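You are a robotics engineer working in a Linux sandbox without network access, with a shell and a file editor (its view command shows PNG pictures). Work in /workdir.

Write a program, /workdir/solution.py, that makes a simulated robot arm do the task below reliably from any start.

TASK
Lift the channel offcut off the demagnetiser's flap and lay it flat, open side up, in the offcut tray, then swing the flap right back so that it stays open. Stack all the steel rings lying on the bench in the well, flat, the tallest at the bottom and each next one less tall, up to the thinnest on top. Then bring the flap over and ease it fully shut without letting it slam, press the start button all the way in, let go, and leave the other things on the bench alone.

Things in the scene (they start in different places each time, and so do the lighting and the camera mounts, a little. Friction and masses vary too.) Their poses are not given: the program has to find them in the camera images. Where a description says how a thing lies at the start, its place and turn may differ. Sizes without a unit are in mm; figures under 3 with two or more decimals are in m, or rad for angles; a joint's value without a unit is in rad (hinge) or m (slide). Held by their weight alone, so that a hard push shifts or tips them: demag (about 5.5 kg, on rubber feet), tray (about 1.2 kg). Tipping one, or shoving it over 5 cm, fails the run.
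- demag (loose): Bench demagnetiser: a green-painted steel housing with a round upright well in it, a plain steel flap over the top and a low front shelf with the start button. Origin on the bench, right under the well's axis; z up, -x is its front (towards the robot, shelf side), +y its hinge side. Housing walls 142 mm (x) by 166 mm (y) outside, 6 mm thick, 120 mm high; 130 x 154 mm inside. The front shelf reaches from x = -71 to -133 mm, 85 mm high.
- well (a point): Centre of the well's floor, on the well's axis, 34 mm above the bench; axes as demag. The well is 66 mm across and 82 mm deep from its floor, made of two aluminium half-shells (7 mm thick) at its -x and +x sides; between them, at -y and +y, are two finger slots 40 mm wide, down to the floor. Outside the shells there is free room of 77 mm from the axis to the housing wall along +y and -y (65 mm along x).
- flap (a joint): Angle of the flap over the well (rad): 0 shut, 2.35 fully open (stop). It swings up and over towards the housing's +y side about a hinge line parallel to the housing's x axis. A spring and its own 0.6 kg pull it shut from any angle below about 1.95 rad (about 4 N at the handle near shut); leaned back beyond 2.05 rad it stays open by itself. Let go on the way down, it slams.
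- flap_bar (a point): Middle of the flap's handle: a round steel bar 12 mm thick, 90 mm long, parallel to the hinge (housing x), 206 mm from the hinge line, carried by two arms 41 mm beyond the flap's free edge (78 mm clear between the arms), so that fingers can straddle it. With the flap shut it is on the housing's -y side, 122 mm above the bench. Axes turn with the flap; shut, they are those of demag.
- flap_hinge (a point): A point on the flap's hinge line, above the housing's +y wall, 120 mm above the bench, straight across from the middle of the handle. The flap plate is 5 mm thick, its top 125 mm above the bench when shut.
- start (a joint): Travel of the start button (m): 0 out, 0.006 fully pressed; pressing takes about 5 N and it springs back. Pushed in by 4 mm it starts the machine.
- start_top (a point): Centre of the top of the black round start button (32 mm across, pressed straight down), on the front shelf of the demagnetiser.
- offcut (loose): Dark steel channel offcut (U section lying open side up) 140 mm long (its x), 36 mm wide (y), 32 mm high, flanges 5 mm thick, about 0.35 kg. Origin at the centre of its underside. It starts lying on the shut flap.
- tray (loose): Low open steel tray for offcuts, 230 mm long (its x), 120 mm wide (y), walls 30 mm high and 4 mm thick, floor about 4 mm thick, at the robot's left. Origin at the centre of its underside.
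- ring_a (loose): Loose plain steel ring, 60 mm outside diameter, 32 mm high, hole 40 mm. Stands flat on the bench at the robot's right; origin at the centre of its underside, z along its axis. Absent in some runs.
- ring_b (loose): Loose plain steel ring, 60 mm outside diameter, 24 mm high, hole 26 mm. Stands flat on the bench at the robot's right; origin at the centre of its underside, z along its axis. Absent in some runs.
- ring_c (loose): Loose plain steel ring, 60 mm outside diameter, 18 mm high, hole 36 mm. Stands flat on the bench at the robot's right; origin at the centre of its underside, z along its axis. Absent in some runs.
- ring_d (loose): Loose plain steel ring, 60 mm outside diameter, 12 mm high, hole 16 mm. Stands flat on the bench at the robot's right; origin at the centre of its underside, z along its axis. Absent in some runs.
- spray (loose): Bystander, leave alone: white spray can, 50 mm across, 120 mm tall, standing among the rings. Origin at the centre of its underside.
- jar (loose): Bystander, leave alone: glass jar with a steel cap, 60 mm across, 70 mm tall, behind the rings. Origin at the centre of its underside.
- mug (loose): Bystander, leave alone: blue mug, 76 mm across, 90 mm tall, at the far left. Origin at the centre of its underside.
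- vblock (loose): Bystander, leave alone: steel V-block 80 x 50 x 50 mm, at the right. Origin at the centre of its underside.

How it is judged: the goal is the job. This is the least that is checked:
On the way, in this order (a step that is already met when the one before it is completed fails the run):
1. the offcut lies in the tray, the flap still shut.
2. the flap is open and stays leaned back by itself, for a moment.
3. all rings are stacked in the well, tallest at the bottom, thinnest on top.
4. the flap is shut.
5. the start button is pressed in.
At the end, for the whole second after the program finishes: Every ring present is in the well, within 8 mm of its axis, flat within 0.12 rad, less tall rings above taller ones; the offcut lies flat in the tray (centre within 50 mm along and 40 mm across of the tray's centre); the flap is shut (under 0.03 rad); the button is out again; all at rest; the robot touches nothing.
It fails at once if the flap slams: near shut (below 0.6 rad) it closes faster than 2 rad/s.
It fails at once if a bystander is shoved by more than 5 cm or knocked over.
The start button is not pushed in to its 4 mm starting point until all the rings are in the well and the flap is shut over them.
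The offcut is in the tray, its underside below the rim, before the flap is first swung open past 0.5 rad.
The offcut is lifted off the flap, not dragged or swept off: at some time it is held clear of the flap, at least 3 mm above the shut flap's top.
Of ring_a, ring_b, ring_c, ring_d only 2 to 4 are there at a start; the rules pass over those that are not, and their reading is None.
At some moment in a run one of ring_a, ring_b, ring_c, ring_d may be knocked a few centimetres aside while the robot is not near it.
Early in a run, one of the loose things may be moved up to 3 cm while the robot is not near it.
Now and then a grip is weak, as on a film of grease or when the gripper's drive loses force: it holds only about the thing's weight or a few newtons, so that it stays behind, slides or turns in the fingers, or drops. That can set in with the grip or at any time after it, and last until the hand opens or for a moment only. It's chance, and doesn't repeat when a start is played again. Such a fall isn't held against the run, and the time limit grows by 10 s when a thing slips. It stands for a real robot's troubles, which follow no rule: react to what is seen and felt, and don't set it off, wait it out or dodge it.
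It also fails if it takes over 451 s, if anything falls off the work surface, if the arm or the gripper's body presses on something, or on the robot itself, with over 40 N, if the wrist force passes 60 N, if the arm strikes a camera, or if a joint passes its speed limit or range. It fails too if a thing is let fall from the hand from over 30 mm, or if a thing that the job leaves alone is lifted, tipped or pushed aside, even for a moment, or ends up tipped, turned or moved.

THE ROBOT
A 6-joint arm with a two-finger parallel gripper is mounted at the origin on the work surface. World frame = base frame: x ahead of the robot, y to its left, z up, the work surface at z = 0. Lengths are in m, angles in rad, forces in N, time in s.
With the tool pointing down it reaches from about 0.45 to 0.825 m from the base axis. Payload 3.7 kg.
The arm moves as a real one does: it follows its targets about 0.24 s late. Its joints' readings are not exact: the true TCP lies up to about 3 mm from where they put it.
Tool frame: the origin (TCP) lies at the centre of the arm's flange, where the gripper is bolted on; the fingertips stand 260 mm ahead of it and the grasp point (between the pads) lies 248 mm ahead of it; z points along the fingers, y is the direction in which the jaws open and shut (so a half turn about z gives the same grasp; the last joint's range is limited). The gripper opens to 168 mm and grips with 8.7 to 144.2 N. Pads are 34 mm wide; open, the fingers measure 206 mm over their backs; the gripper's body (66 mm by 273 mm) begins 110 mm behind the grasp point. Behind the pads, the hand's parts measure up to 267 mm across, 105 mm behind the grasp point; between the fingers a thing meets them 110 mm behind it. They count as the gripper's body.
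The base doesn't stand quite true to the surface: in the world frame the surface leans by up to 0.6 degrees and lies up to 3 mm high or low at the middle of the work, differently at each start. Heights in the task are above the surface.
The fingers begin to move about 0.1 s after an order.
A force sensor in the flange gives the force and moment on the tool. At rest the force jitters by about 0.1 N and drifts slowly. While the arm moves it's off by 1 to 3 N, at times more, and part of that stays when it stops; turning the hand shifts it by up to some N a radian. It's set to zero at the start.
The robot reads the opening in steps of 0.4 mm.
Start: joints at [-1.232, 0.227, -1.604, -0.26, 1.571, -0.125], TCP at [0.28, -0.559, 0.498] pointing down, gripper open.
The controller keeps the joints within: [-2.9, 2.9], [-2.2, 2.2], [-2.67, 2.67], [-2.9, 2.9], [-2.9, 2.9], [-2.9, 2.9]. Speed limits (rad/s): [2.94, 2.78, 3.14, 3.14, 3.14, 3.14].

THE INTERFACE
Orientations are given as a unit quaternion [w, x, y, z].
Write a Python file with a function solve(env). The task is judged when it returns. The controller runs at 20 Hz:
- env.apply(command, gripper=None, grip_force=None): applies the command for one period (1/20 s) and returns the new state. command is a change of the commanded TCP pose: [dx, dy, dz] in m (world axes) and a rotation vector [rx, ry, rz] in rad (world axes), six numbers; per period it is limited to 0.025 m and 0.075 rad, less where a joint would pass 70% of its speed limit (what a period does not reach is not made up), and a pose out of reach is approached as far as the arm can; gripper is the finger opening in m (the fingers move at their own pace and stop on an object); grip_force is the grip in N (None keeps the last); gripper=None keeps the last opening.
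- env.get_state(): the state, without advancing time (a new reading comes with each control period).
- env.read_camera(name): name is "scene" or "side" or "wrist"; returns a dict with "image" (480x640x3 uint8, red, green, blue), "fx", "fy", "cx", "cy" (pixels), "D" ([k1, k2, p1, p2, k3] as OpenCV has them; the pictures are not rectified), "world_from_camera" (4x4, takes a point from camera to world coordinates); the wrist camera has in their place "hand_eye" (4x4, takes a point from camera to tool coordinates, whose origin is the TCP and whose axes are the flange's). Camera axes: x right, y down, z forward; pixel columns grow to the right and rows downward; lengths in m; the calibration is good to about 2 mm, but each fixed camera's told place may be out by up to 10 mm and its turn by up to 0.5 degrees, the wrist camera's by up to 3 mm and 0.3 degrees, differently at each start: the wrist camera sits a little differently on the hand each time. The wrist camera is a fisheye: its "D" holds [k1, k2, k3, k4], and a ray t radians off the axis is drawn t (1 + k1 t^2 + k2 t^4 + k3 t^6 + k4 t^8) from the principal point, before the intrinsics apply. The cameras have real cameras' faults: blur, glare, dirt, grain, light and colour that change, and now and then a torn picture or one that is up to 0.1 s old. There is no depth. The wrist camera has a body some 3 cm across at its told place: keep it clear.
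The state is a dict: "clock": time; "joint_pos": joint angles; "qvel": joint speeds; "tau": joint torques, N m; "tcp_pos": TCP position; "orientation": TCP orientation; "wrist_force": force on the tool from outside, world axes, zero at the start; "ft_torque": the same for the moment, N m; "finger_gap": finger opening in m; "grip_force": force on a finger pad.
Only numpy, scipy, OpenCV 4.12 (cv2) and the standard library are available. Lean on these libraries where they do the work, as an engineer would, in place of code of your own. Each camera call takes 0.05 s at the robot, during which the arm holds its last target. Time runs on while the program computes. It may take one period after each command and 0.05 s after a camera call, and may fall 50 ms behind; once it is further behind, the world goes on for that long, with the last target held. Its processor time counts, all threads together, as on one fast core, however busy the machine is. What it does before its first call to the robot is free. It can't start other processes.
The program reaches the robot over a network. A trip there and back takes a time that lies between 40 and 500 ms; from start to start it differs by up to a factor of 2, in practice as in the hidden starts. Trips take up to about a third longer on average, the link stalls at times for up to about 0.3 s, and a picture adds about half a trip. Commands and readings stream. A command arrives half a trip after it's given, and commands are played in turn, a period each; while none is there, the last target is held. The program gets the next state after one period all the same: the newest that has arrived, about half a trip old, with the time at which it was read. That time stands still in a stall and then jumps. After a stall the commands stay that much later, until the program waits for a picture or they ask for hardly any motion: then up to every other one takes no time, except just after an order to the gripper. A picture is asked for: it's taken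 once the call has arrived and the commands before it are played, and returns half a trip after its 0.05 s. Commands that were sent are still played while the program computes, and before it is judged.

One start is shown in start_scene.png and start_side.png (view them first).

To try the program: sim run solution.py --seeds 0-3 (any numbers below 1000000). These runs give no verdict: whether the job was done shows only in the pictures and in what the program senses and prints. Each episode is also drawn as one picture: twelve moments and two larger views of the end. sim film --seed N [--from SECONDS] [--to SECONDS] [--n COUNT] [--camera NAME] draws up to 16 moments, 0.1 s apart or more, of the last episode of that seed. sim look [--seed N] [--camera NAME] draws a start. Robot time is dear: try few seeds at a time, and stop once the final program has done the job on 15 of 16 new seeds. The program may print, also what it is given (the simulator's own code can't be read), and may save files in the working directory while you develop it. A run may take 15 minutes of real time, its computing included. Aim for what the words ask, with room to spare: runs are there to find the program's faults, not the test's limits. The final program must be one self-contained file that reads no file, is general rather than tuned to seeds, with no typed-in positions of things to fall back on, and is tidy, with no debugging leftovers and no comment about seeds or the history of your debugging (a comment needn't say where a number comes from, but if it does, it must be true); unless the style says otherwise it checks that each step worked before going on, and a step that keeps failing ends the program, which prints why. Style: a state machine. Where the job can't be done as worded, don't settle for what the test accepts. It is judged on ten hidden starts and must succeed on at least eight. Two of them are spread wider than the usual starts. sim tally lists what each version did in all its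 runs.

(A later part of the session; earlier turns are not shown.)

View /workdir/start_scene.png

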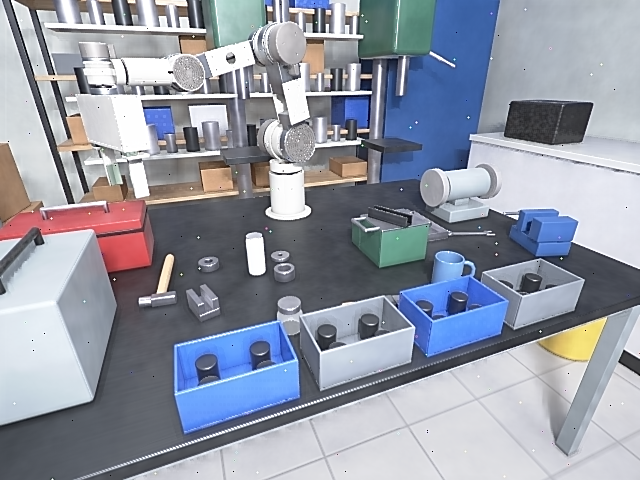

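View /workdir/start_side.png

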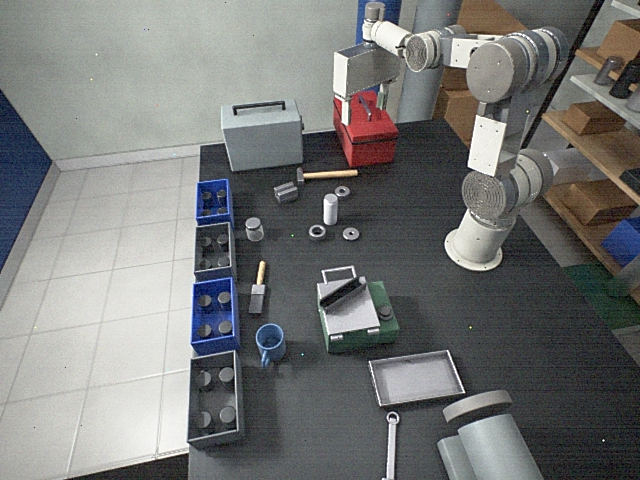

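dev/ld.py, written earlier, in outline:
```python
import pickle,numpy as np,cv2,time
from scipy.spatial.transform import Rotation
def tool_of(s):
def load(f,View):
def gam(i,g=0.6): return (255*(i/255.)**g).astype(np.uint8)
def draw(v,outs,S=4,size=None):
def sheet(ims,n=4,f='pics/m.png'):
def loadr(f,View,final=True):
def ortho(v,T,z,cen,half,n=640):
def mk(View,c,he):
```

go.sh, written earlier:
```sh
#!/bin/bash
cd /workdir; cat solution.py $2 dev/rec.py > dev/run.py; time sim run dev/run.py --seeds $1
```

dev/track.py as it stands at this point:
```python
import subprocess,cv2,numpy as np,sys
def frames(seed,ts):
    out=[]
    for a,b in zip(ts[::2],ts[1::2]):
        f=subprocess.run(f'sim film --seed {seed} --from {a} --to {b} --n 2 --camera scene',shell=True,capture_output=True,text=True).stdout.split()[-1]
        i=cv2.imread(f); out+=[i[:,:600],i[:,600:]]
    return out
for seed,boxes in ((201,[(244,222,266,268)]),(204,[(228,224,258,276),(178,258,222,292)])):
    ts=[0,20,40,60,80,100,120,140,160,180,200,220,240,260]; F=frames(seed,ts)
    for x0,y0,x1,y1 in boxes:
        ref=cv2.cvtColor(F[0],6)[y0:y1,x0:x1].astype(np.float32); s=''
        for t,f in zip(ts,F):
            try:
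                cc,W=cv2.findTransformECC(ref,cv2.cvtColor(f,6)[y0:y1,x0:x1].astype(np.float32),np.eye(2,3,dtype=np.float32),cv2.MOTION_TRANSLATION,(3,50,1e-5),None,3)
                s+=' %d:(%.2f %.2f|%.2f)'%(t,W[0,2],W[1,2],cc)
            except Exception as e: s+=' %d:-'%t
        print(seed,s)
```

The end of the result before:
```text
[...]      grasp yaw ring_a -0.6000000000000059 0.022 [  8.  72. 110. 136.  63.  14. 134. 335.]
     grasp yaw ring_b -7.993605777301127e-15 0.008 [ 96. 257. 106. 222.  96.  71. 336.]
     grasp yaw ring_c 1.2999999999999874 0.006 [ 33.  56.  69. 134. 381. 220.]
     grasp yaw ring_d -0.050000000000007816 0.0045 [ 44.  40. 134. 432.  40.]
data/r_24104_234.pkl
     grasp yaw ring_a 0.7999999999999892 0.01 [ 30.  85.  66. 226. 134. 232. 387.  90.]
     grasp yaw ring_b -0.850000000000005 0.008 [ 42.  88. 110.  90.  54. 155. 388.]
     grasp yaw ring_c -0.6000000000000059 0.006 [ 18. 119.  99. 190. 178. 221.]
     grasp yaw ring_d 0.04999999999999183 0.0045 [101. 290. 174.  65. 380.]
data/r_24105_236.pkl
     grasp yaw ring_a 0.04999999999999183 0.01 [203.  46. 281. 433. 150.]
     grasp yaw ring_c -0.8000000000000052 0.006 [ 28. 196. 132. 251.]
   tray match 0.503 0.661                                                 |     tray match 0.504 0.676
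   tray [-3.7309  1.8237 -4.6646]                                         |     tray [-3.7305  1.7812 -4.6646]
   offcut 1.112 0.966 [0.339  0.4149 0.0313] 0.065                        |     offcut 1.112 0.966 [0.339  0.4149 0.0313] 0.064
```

```bash
cd /workdir && md5sum solution.py; time sim run solution.py --seeds 204,210-212; sim tally | tail -1
```

```text
83241e9edb0bce165f66bade8915e88b  solution.py
seed 204: ran (297.18 s, 4.58 s of it while the program computed)
  peaks (forces smoothed over 0.04 s; joint_speed as a share of its limit): {'wrist_N': 15.56, 'joint_speed': 0.51}
  printed:
    CARRY_RING: the ring slipped out of the fingers
    Done: ring_a, ring_b, ring_c, ring_d stacked, flap shut, start button pressed
seed 210: ran (242.69 s, 4.27 s of it while the program computed)
  peaks (forces smoothed over 0.04 s; joint_speed as a share of its limit): {'wrist_N': 17.98, 'joint_speed': 0.49}
  printed:
    Done: ring_a, ring_c, ring_d stacked, flap shut, start button pressed
seed 211: ran (269.53 s, 3.66 s of it while the program computed)
  peaks (forces smoothed over 0.04 s; joint_speed as a share of its limit): {'wrist_N': 15.7, 'joint_speed': 0.45}
  printed:
    Done: ring_a, ring_b, ring_d stacked, flap shut, start button pressed
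seed 212: ran (276.75 s, 4.56 s of it while the program computed)
  peaks (forces smoothed over 0.04 s; joint_speed as a share of its limit): {'wrist_N': 17.96, 'joint_speed': 0.43}
  printed:
    Done: ring_a, ring_b, ring_c, ring_d stacked, flap shut, start button pressed
seed 204 drawn, picture: /workdir/pics/film_48_204.png
seed 210 drawn, picture: /workdir/pics/film_48_210.png
seed 211 drawn, picture: /workdir/pics/film_48_211.png
seed 212 drawn, picture: /workdir/pics/film_48_212.png
4 run
version 22, solution.py as it stands: 4 runs, on seeds 204,210-212; peak wrist force 18 N, highest fall 0 mm, largest shift of a thing to be left alone 1 mm

real	9m31.258s
user	0m0.044s
sys	0m0.033s
```

```bash
cd /workdir && cat > dev/track3.py <<'E'
import subprocess,cv2,numpy as np,sys
from ld import sheet
seed=sys.argv[1]; ts=list(np.arange(*map(float,sys.argv[2:5]))); F=[]
for a,b in zip(ts[::2],ts[1::2]):
    f=subprocess.run(f'sim film --seed {seed} --from {a} --to {b} --n 2 --camera scene',shell=True,capture_output=True,text=True).stdout.split()[-1]
    i=cv2.imread(f); F+=[i[:,:600],i[:,600:]]
sheet([cv2.putText(f[130:300,140:440].copy(),'%.0f'%t,(2,14),0,.5,(0,255,255),1) for f,t in zip(F,ts)],6)
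E
python3 dev/track3.py 204 100 244 3
```

View /workdir/pics/m.png

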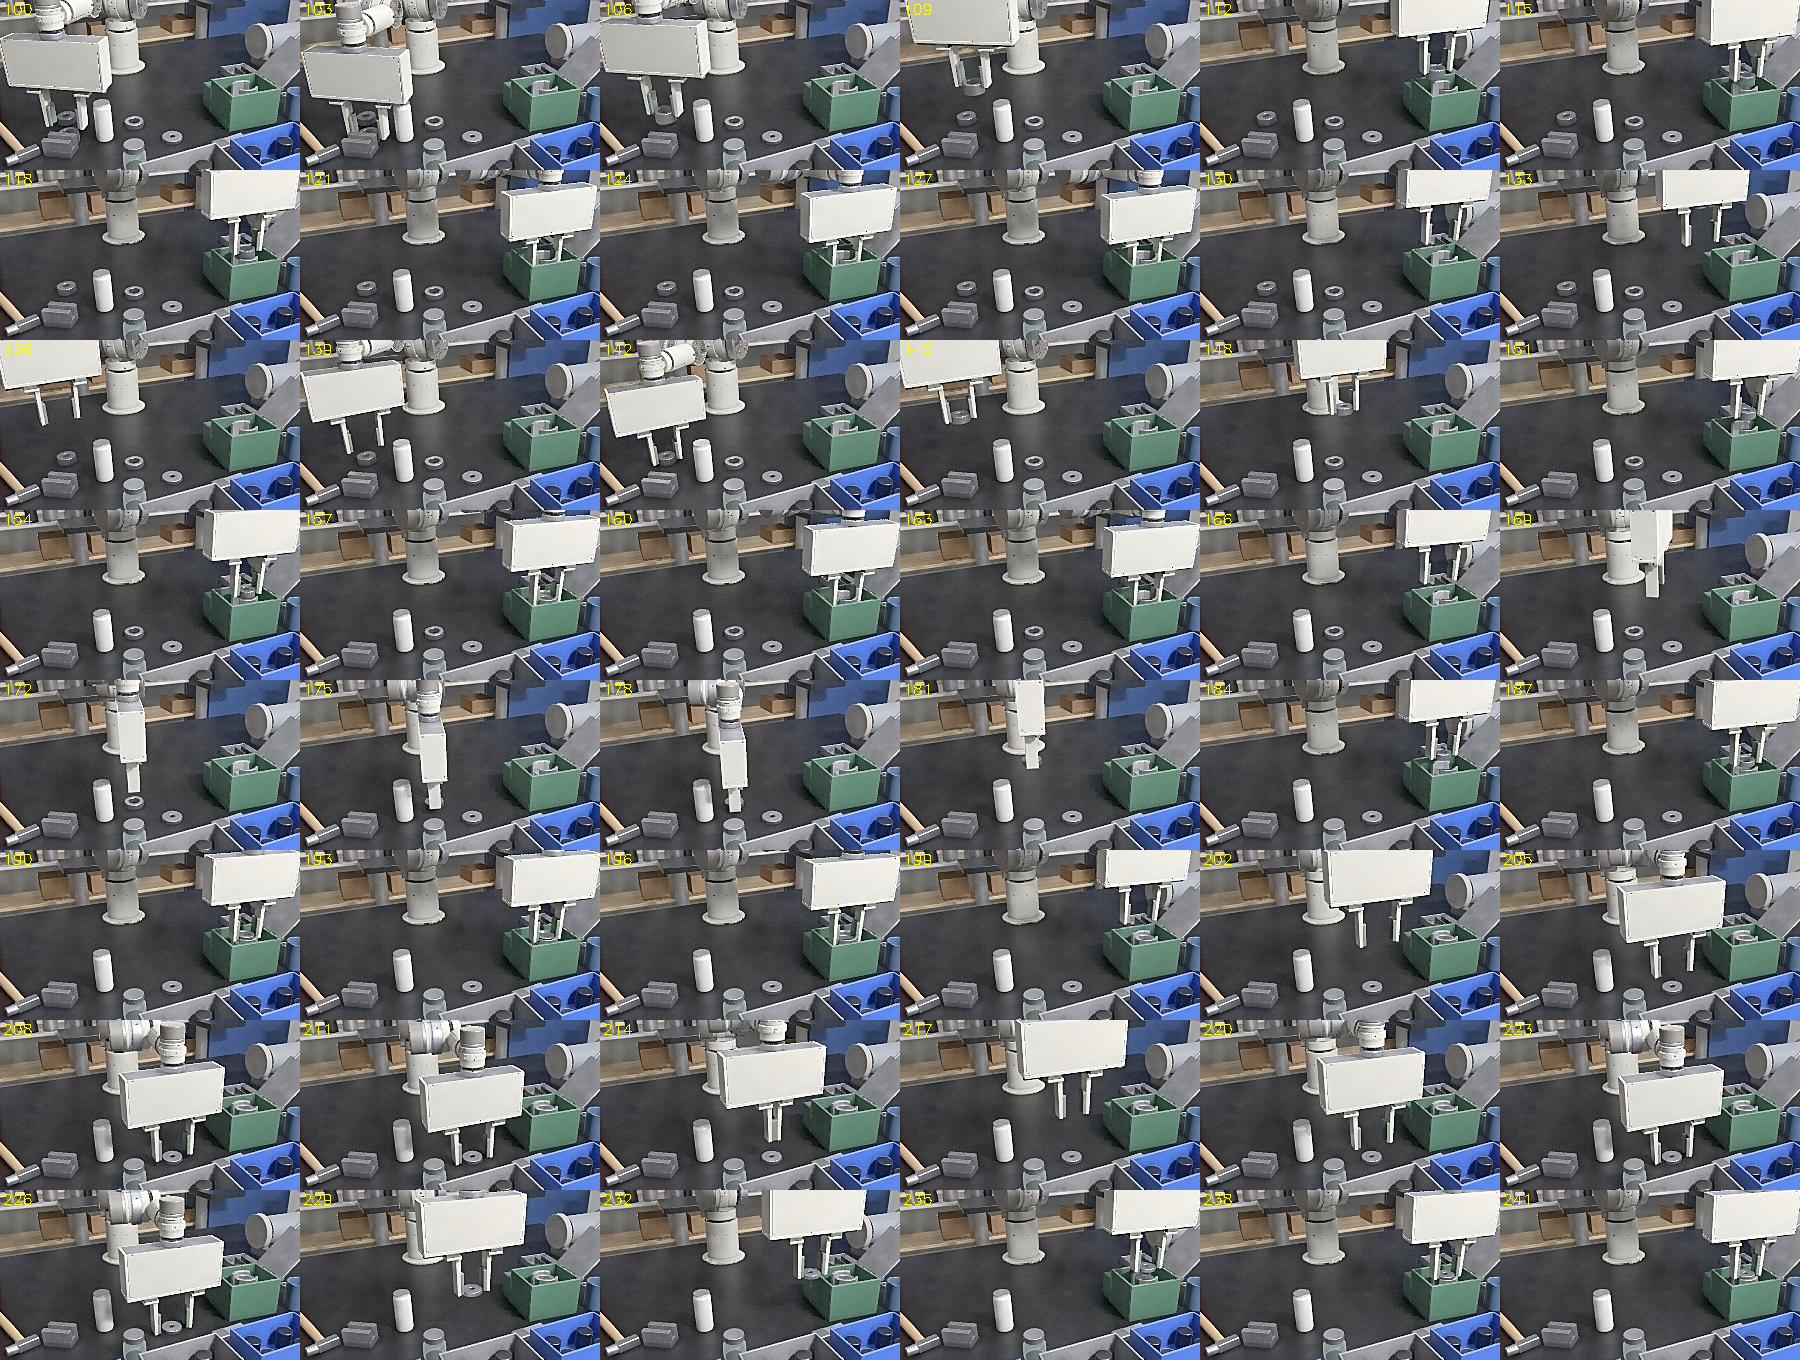

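```bash
cd /workdir && python3 -c "
import cv2,numpy as np
a,b=(cv2.imread(f'pics/film_{n}_204.png')[225:675] for n in (44,48)); cv2.imwrite('pics/m.png',cv2.resize(np.vstack([a,b]),None,fx=1.6,fy=1.6,interpolation=cv2.INTER_CUBIC))"
```

View /workdir/pics/m.png

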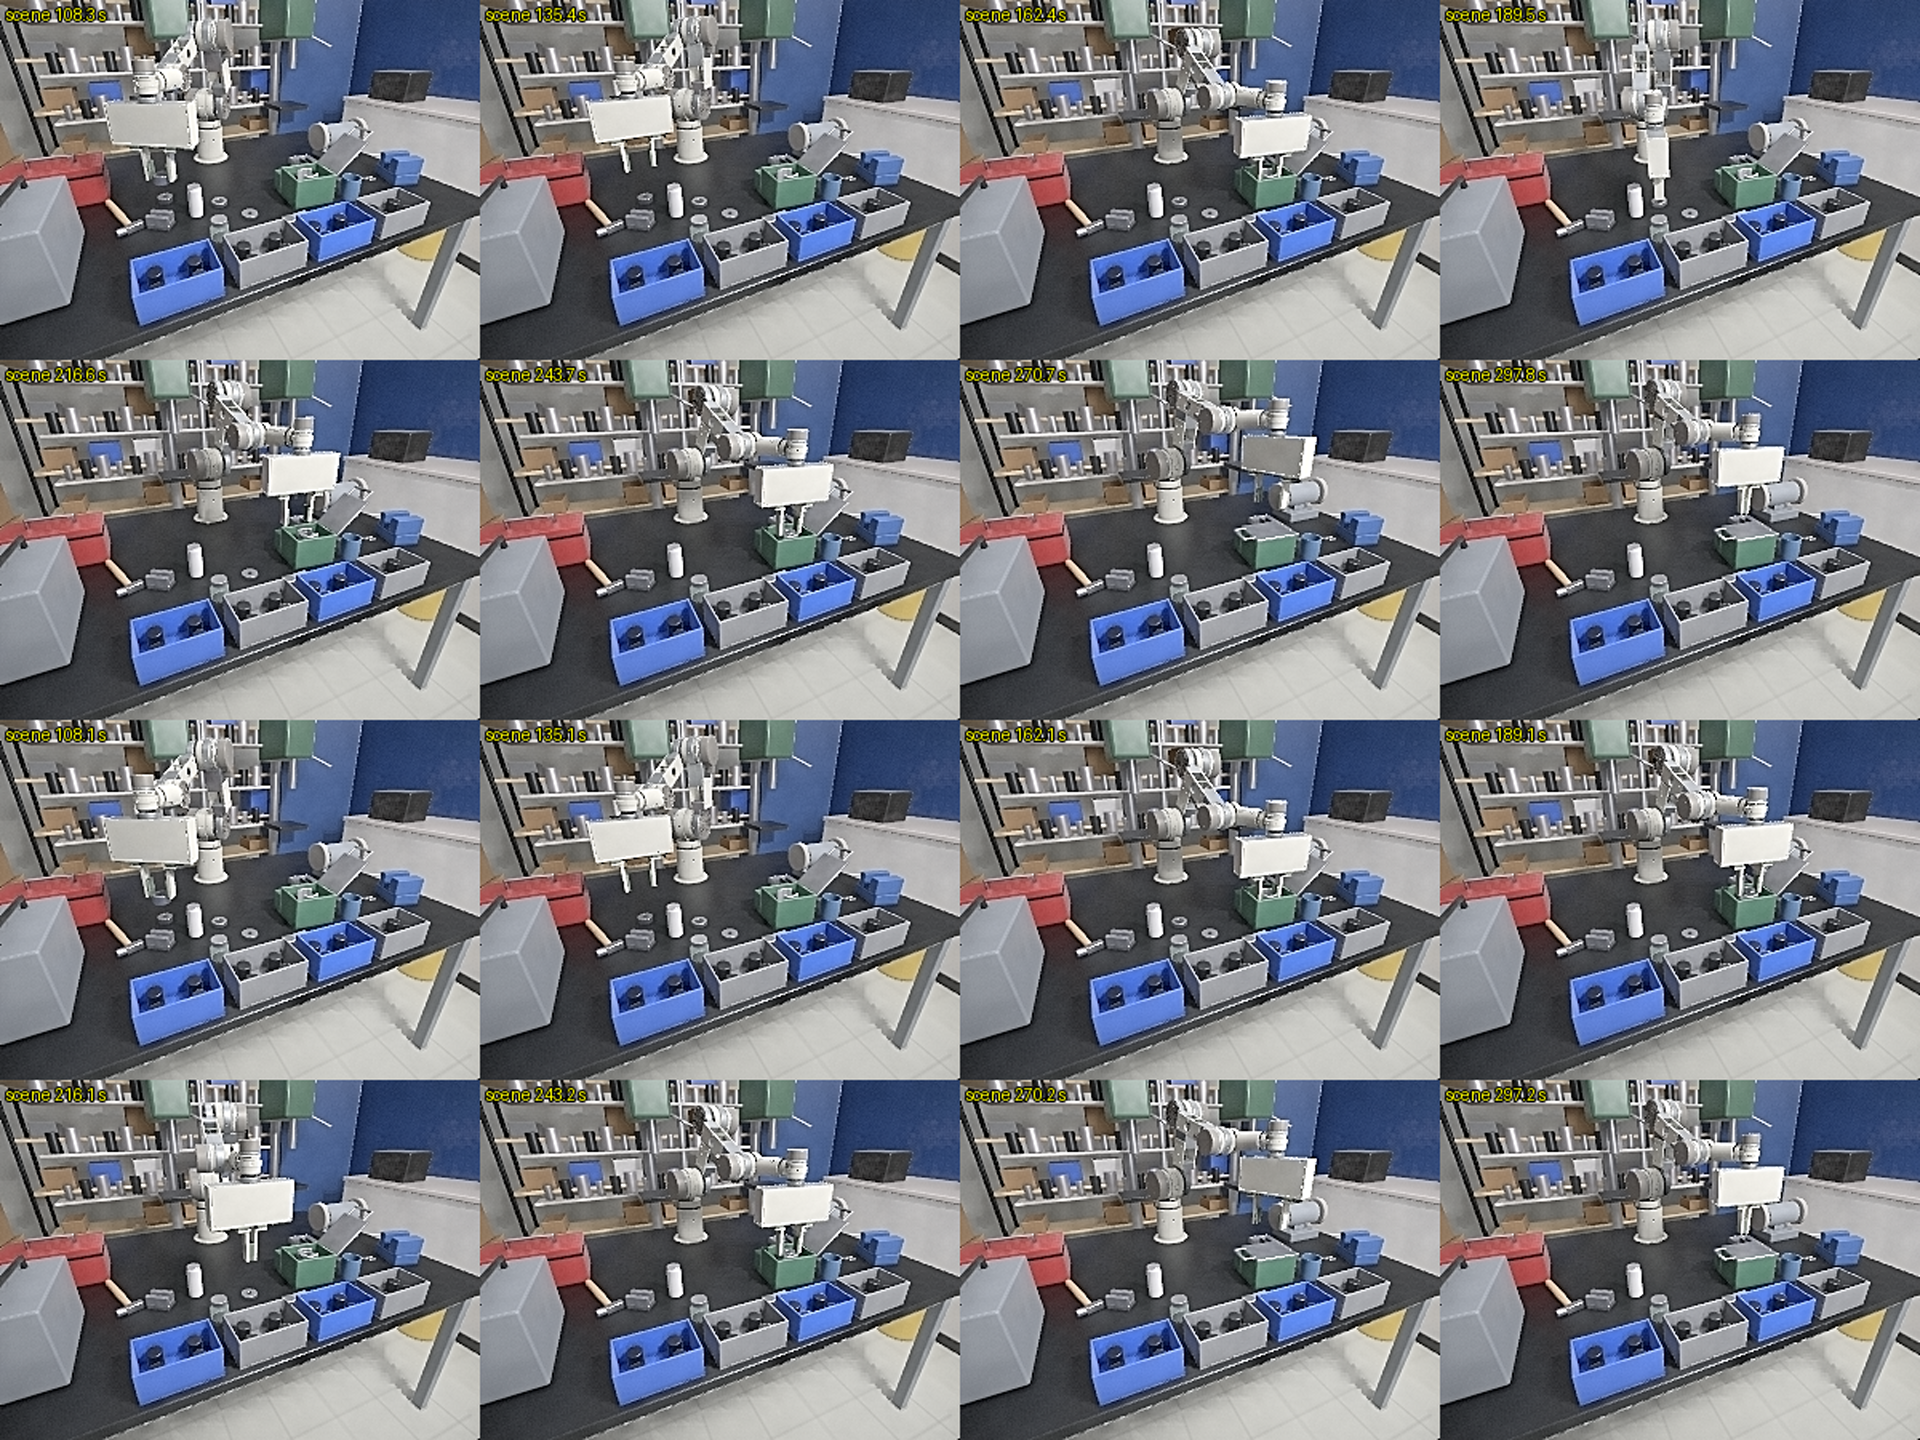

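```bash
cd /workdir && time sim run solution.py --seeds 213-216; sim tally | tail -1
```

```text
seed 213: ran (143.12 s, 8.46 s of it while the program computed)
  peaks (forces smoothed over 0.04 s; joint_speed as a share of its limit): {'wrist_N': 19.67, 'joint_speed': 0.47}
  printed:
    AIM_AT_RING: there is no room for the hand at the ring
    AIM_AT_RING: there is no room for the hand at the ring
    AIM_AT_RING: there is no room for the hand at the ring
    AIM_AT_RING: there is no room for the hand at the ring
    Stopped: AIM_AT_RING keeps failing: there is no room for the hand at the ring
seed 214: ran (233.65 s, 4.28 s of it while the program computed)
  peaks (forces smoothed over 0.04 s; joint_speed as a share of its limit): {'wrist_N': 13.14, 'joint_speed': 0.44}
  printed:
    Done: ring_a, ring_d stacked, flap shut, start button pressed
seed 215: ran (272.07 s, 4.23 s of it while the program computed)
  peaks (forces smoothed over 0.04 s; joint_speed as a share of its limit): {'wrist_N': 16.87, 'joint_speed': 0.44}
  printed:
    Done: ring_a, ring_c, ring_d stacked, flap shut, start button pressed
seed 216: ran (283.87 s, 4.19 s of it while the program computed)
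  peaks (forces smoothed over 0.04 s; joint_speed as a share of its limit): {'wrist_N': 20.17, 'joint_speed': 0.43}
  printed:
    Done: ring_a, ring_b, ring_d stacked, flap shut, start button pressed
seed 213 drawn, picture: /workdir/pics/film_52_213.png
seed 214 drawn, picture: /workdir/pics/film_52_214.png
seed 215 drawn, picture: /workdir/pics/film_52_215.png
seed 216 drawn, picture: /workdir/pics/film_52_216.png
4 run
version 22, solution.py as it stands: 8 runs, on seeds 204,210-216; peak wrist force 20 N, highest fall 0 mm, largest shift of a thing to be left alone 1 mm

real	6m26.590s
user	0m0.038s
sys	0m0.022s
```

```bash
cd /workdir && cat > dev/short3.py <<'E'


Job.grasp_offcut = Job.find_offcut = lambda self: (self.arm.rise_to(0.25), State.FIND_RINGS)[1]
Job.grasp_ring = lambda self: State.DONE
TRIES = 1
E
dev/go.sh 213 dev/short3.py 2>&1 | grep -v "^ *[0-9.]* [A-Z_]*$" | grep -v "match\|calib\|offcut"
```

View /workdir/pics/film_52_213.png

```text
seed 213: ran (41.71 s, 2.92 s of it while the program computed)
  peaks (forces smoothed over 0.04 s; joint_speed as a share of its limit): {'wrist_N': 1.97, 'joint_speed': 0.47}
  printed:
       spot 0.919 ['a 0.46 27.5', 'b 0.92 24.5', 'c 0.46 22.1', 'd 0.37 13.9'] [ 0.646  -0.09    0.0335]
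       spot 0.905 ['a 0.37 28.3', 'b 0.50 20.0', 'c 0.93 16.8', 'd 0.56 15.0'] [ 0.546  -0.164   0.0335]
       spot 0.857 ['a 0.28 31.4', 'b 0.30 23.4', 'c 0.41 14.4', 'd 0.77 11.6'] [ 0.642  -0.254   0.0335]
       spot 0.508 ['a 0.65 31.6', 'b 0.15 23.7', 'c 0.55 18.0', 'd 0.24 11.6'] [0.444  0.142  0.0335]
       bystander 0.729 [ 0.458  -0.22    0.1215]
       bystander 0.567 [ 0.73   -0.218   0.0715]
       vblock 0.442 0.351 [0.5225 0.1489 0.0525] 0.103
       grasp yaw ring_a -1.1 0.01 [270. 387. 234. 253. 378. 549. -15.]
    AIM_AT_RING: there is no room for the hand at the ring
    Stopped: AIM_AT_RING keeps failing: there is no room for the hand at the ring
    saved data/r_27310_146.pkl cpu 6.3 wall apply 37 cam 10 (10)
seed 213 drawn, picture: /workdir/pics/film_53_213.png
1 run

real	0m57.769s
user	0m0.038s
sys	0m0.016s
```

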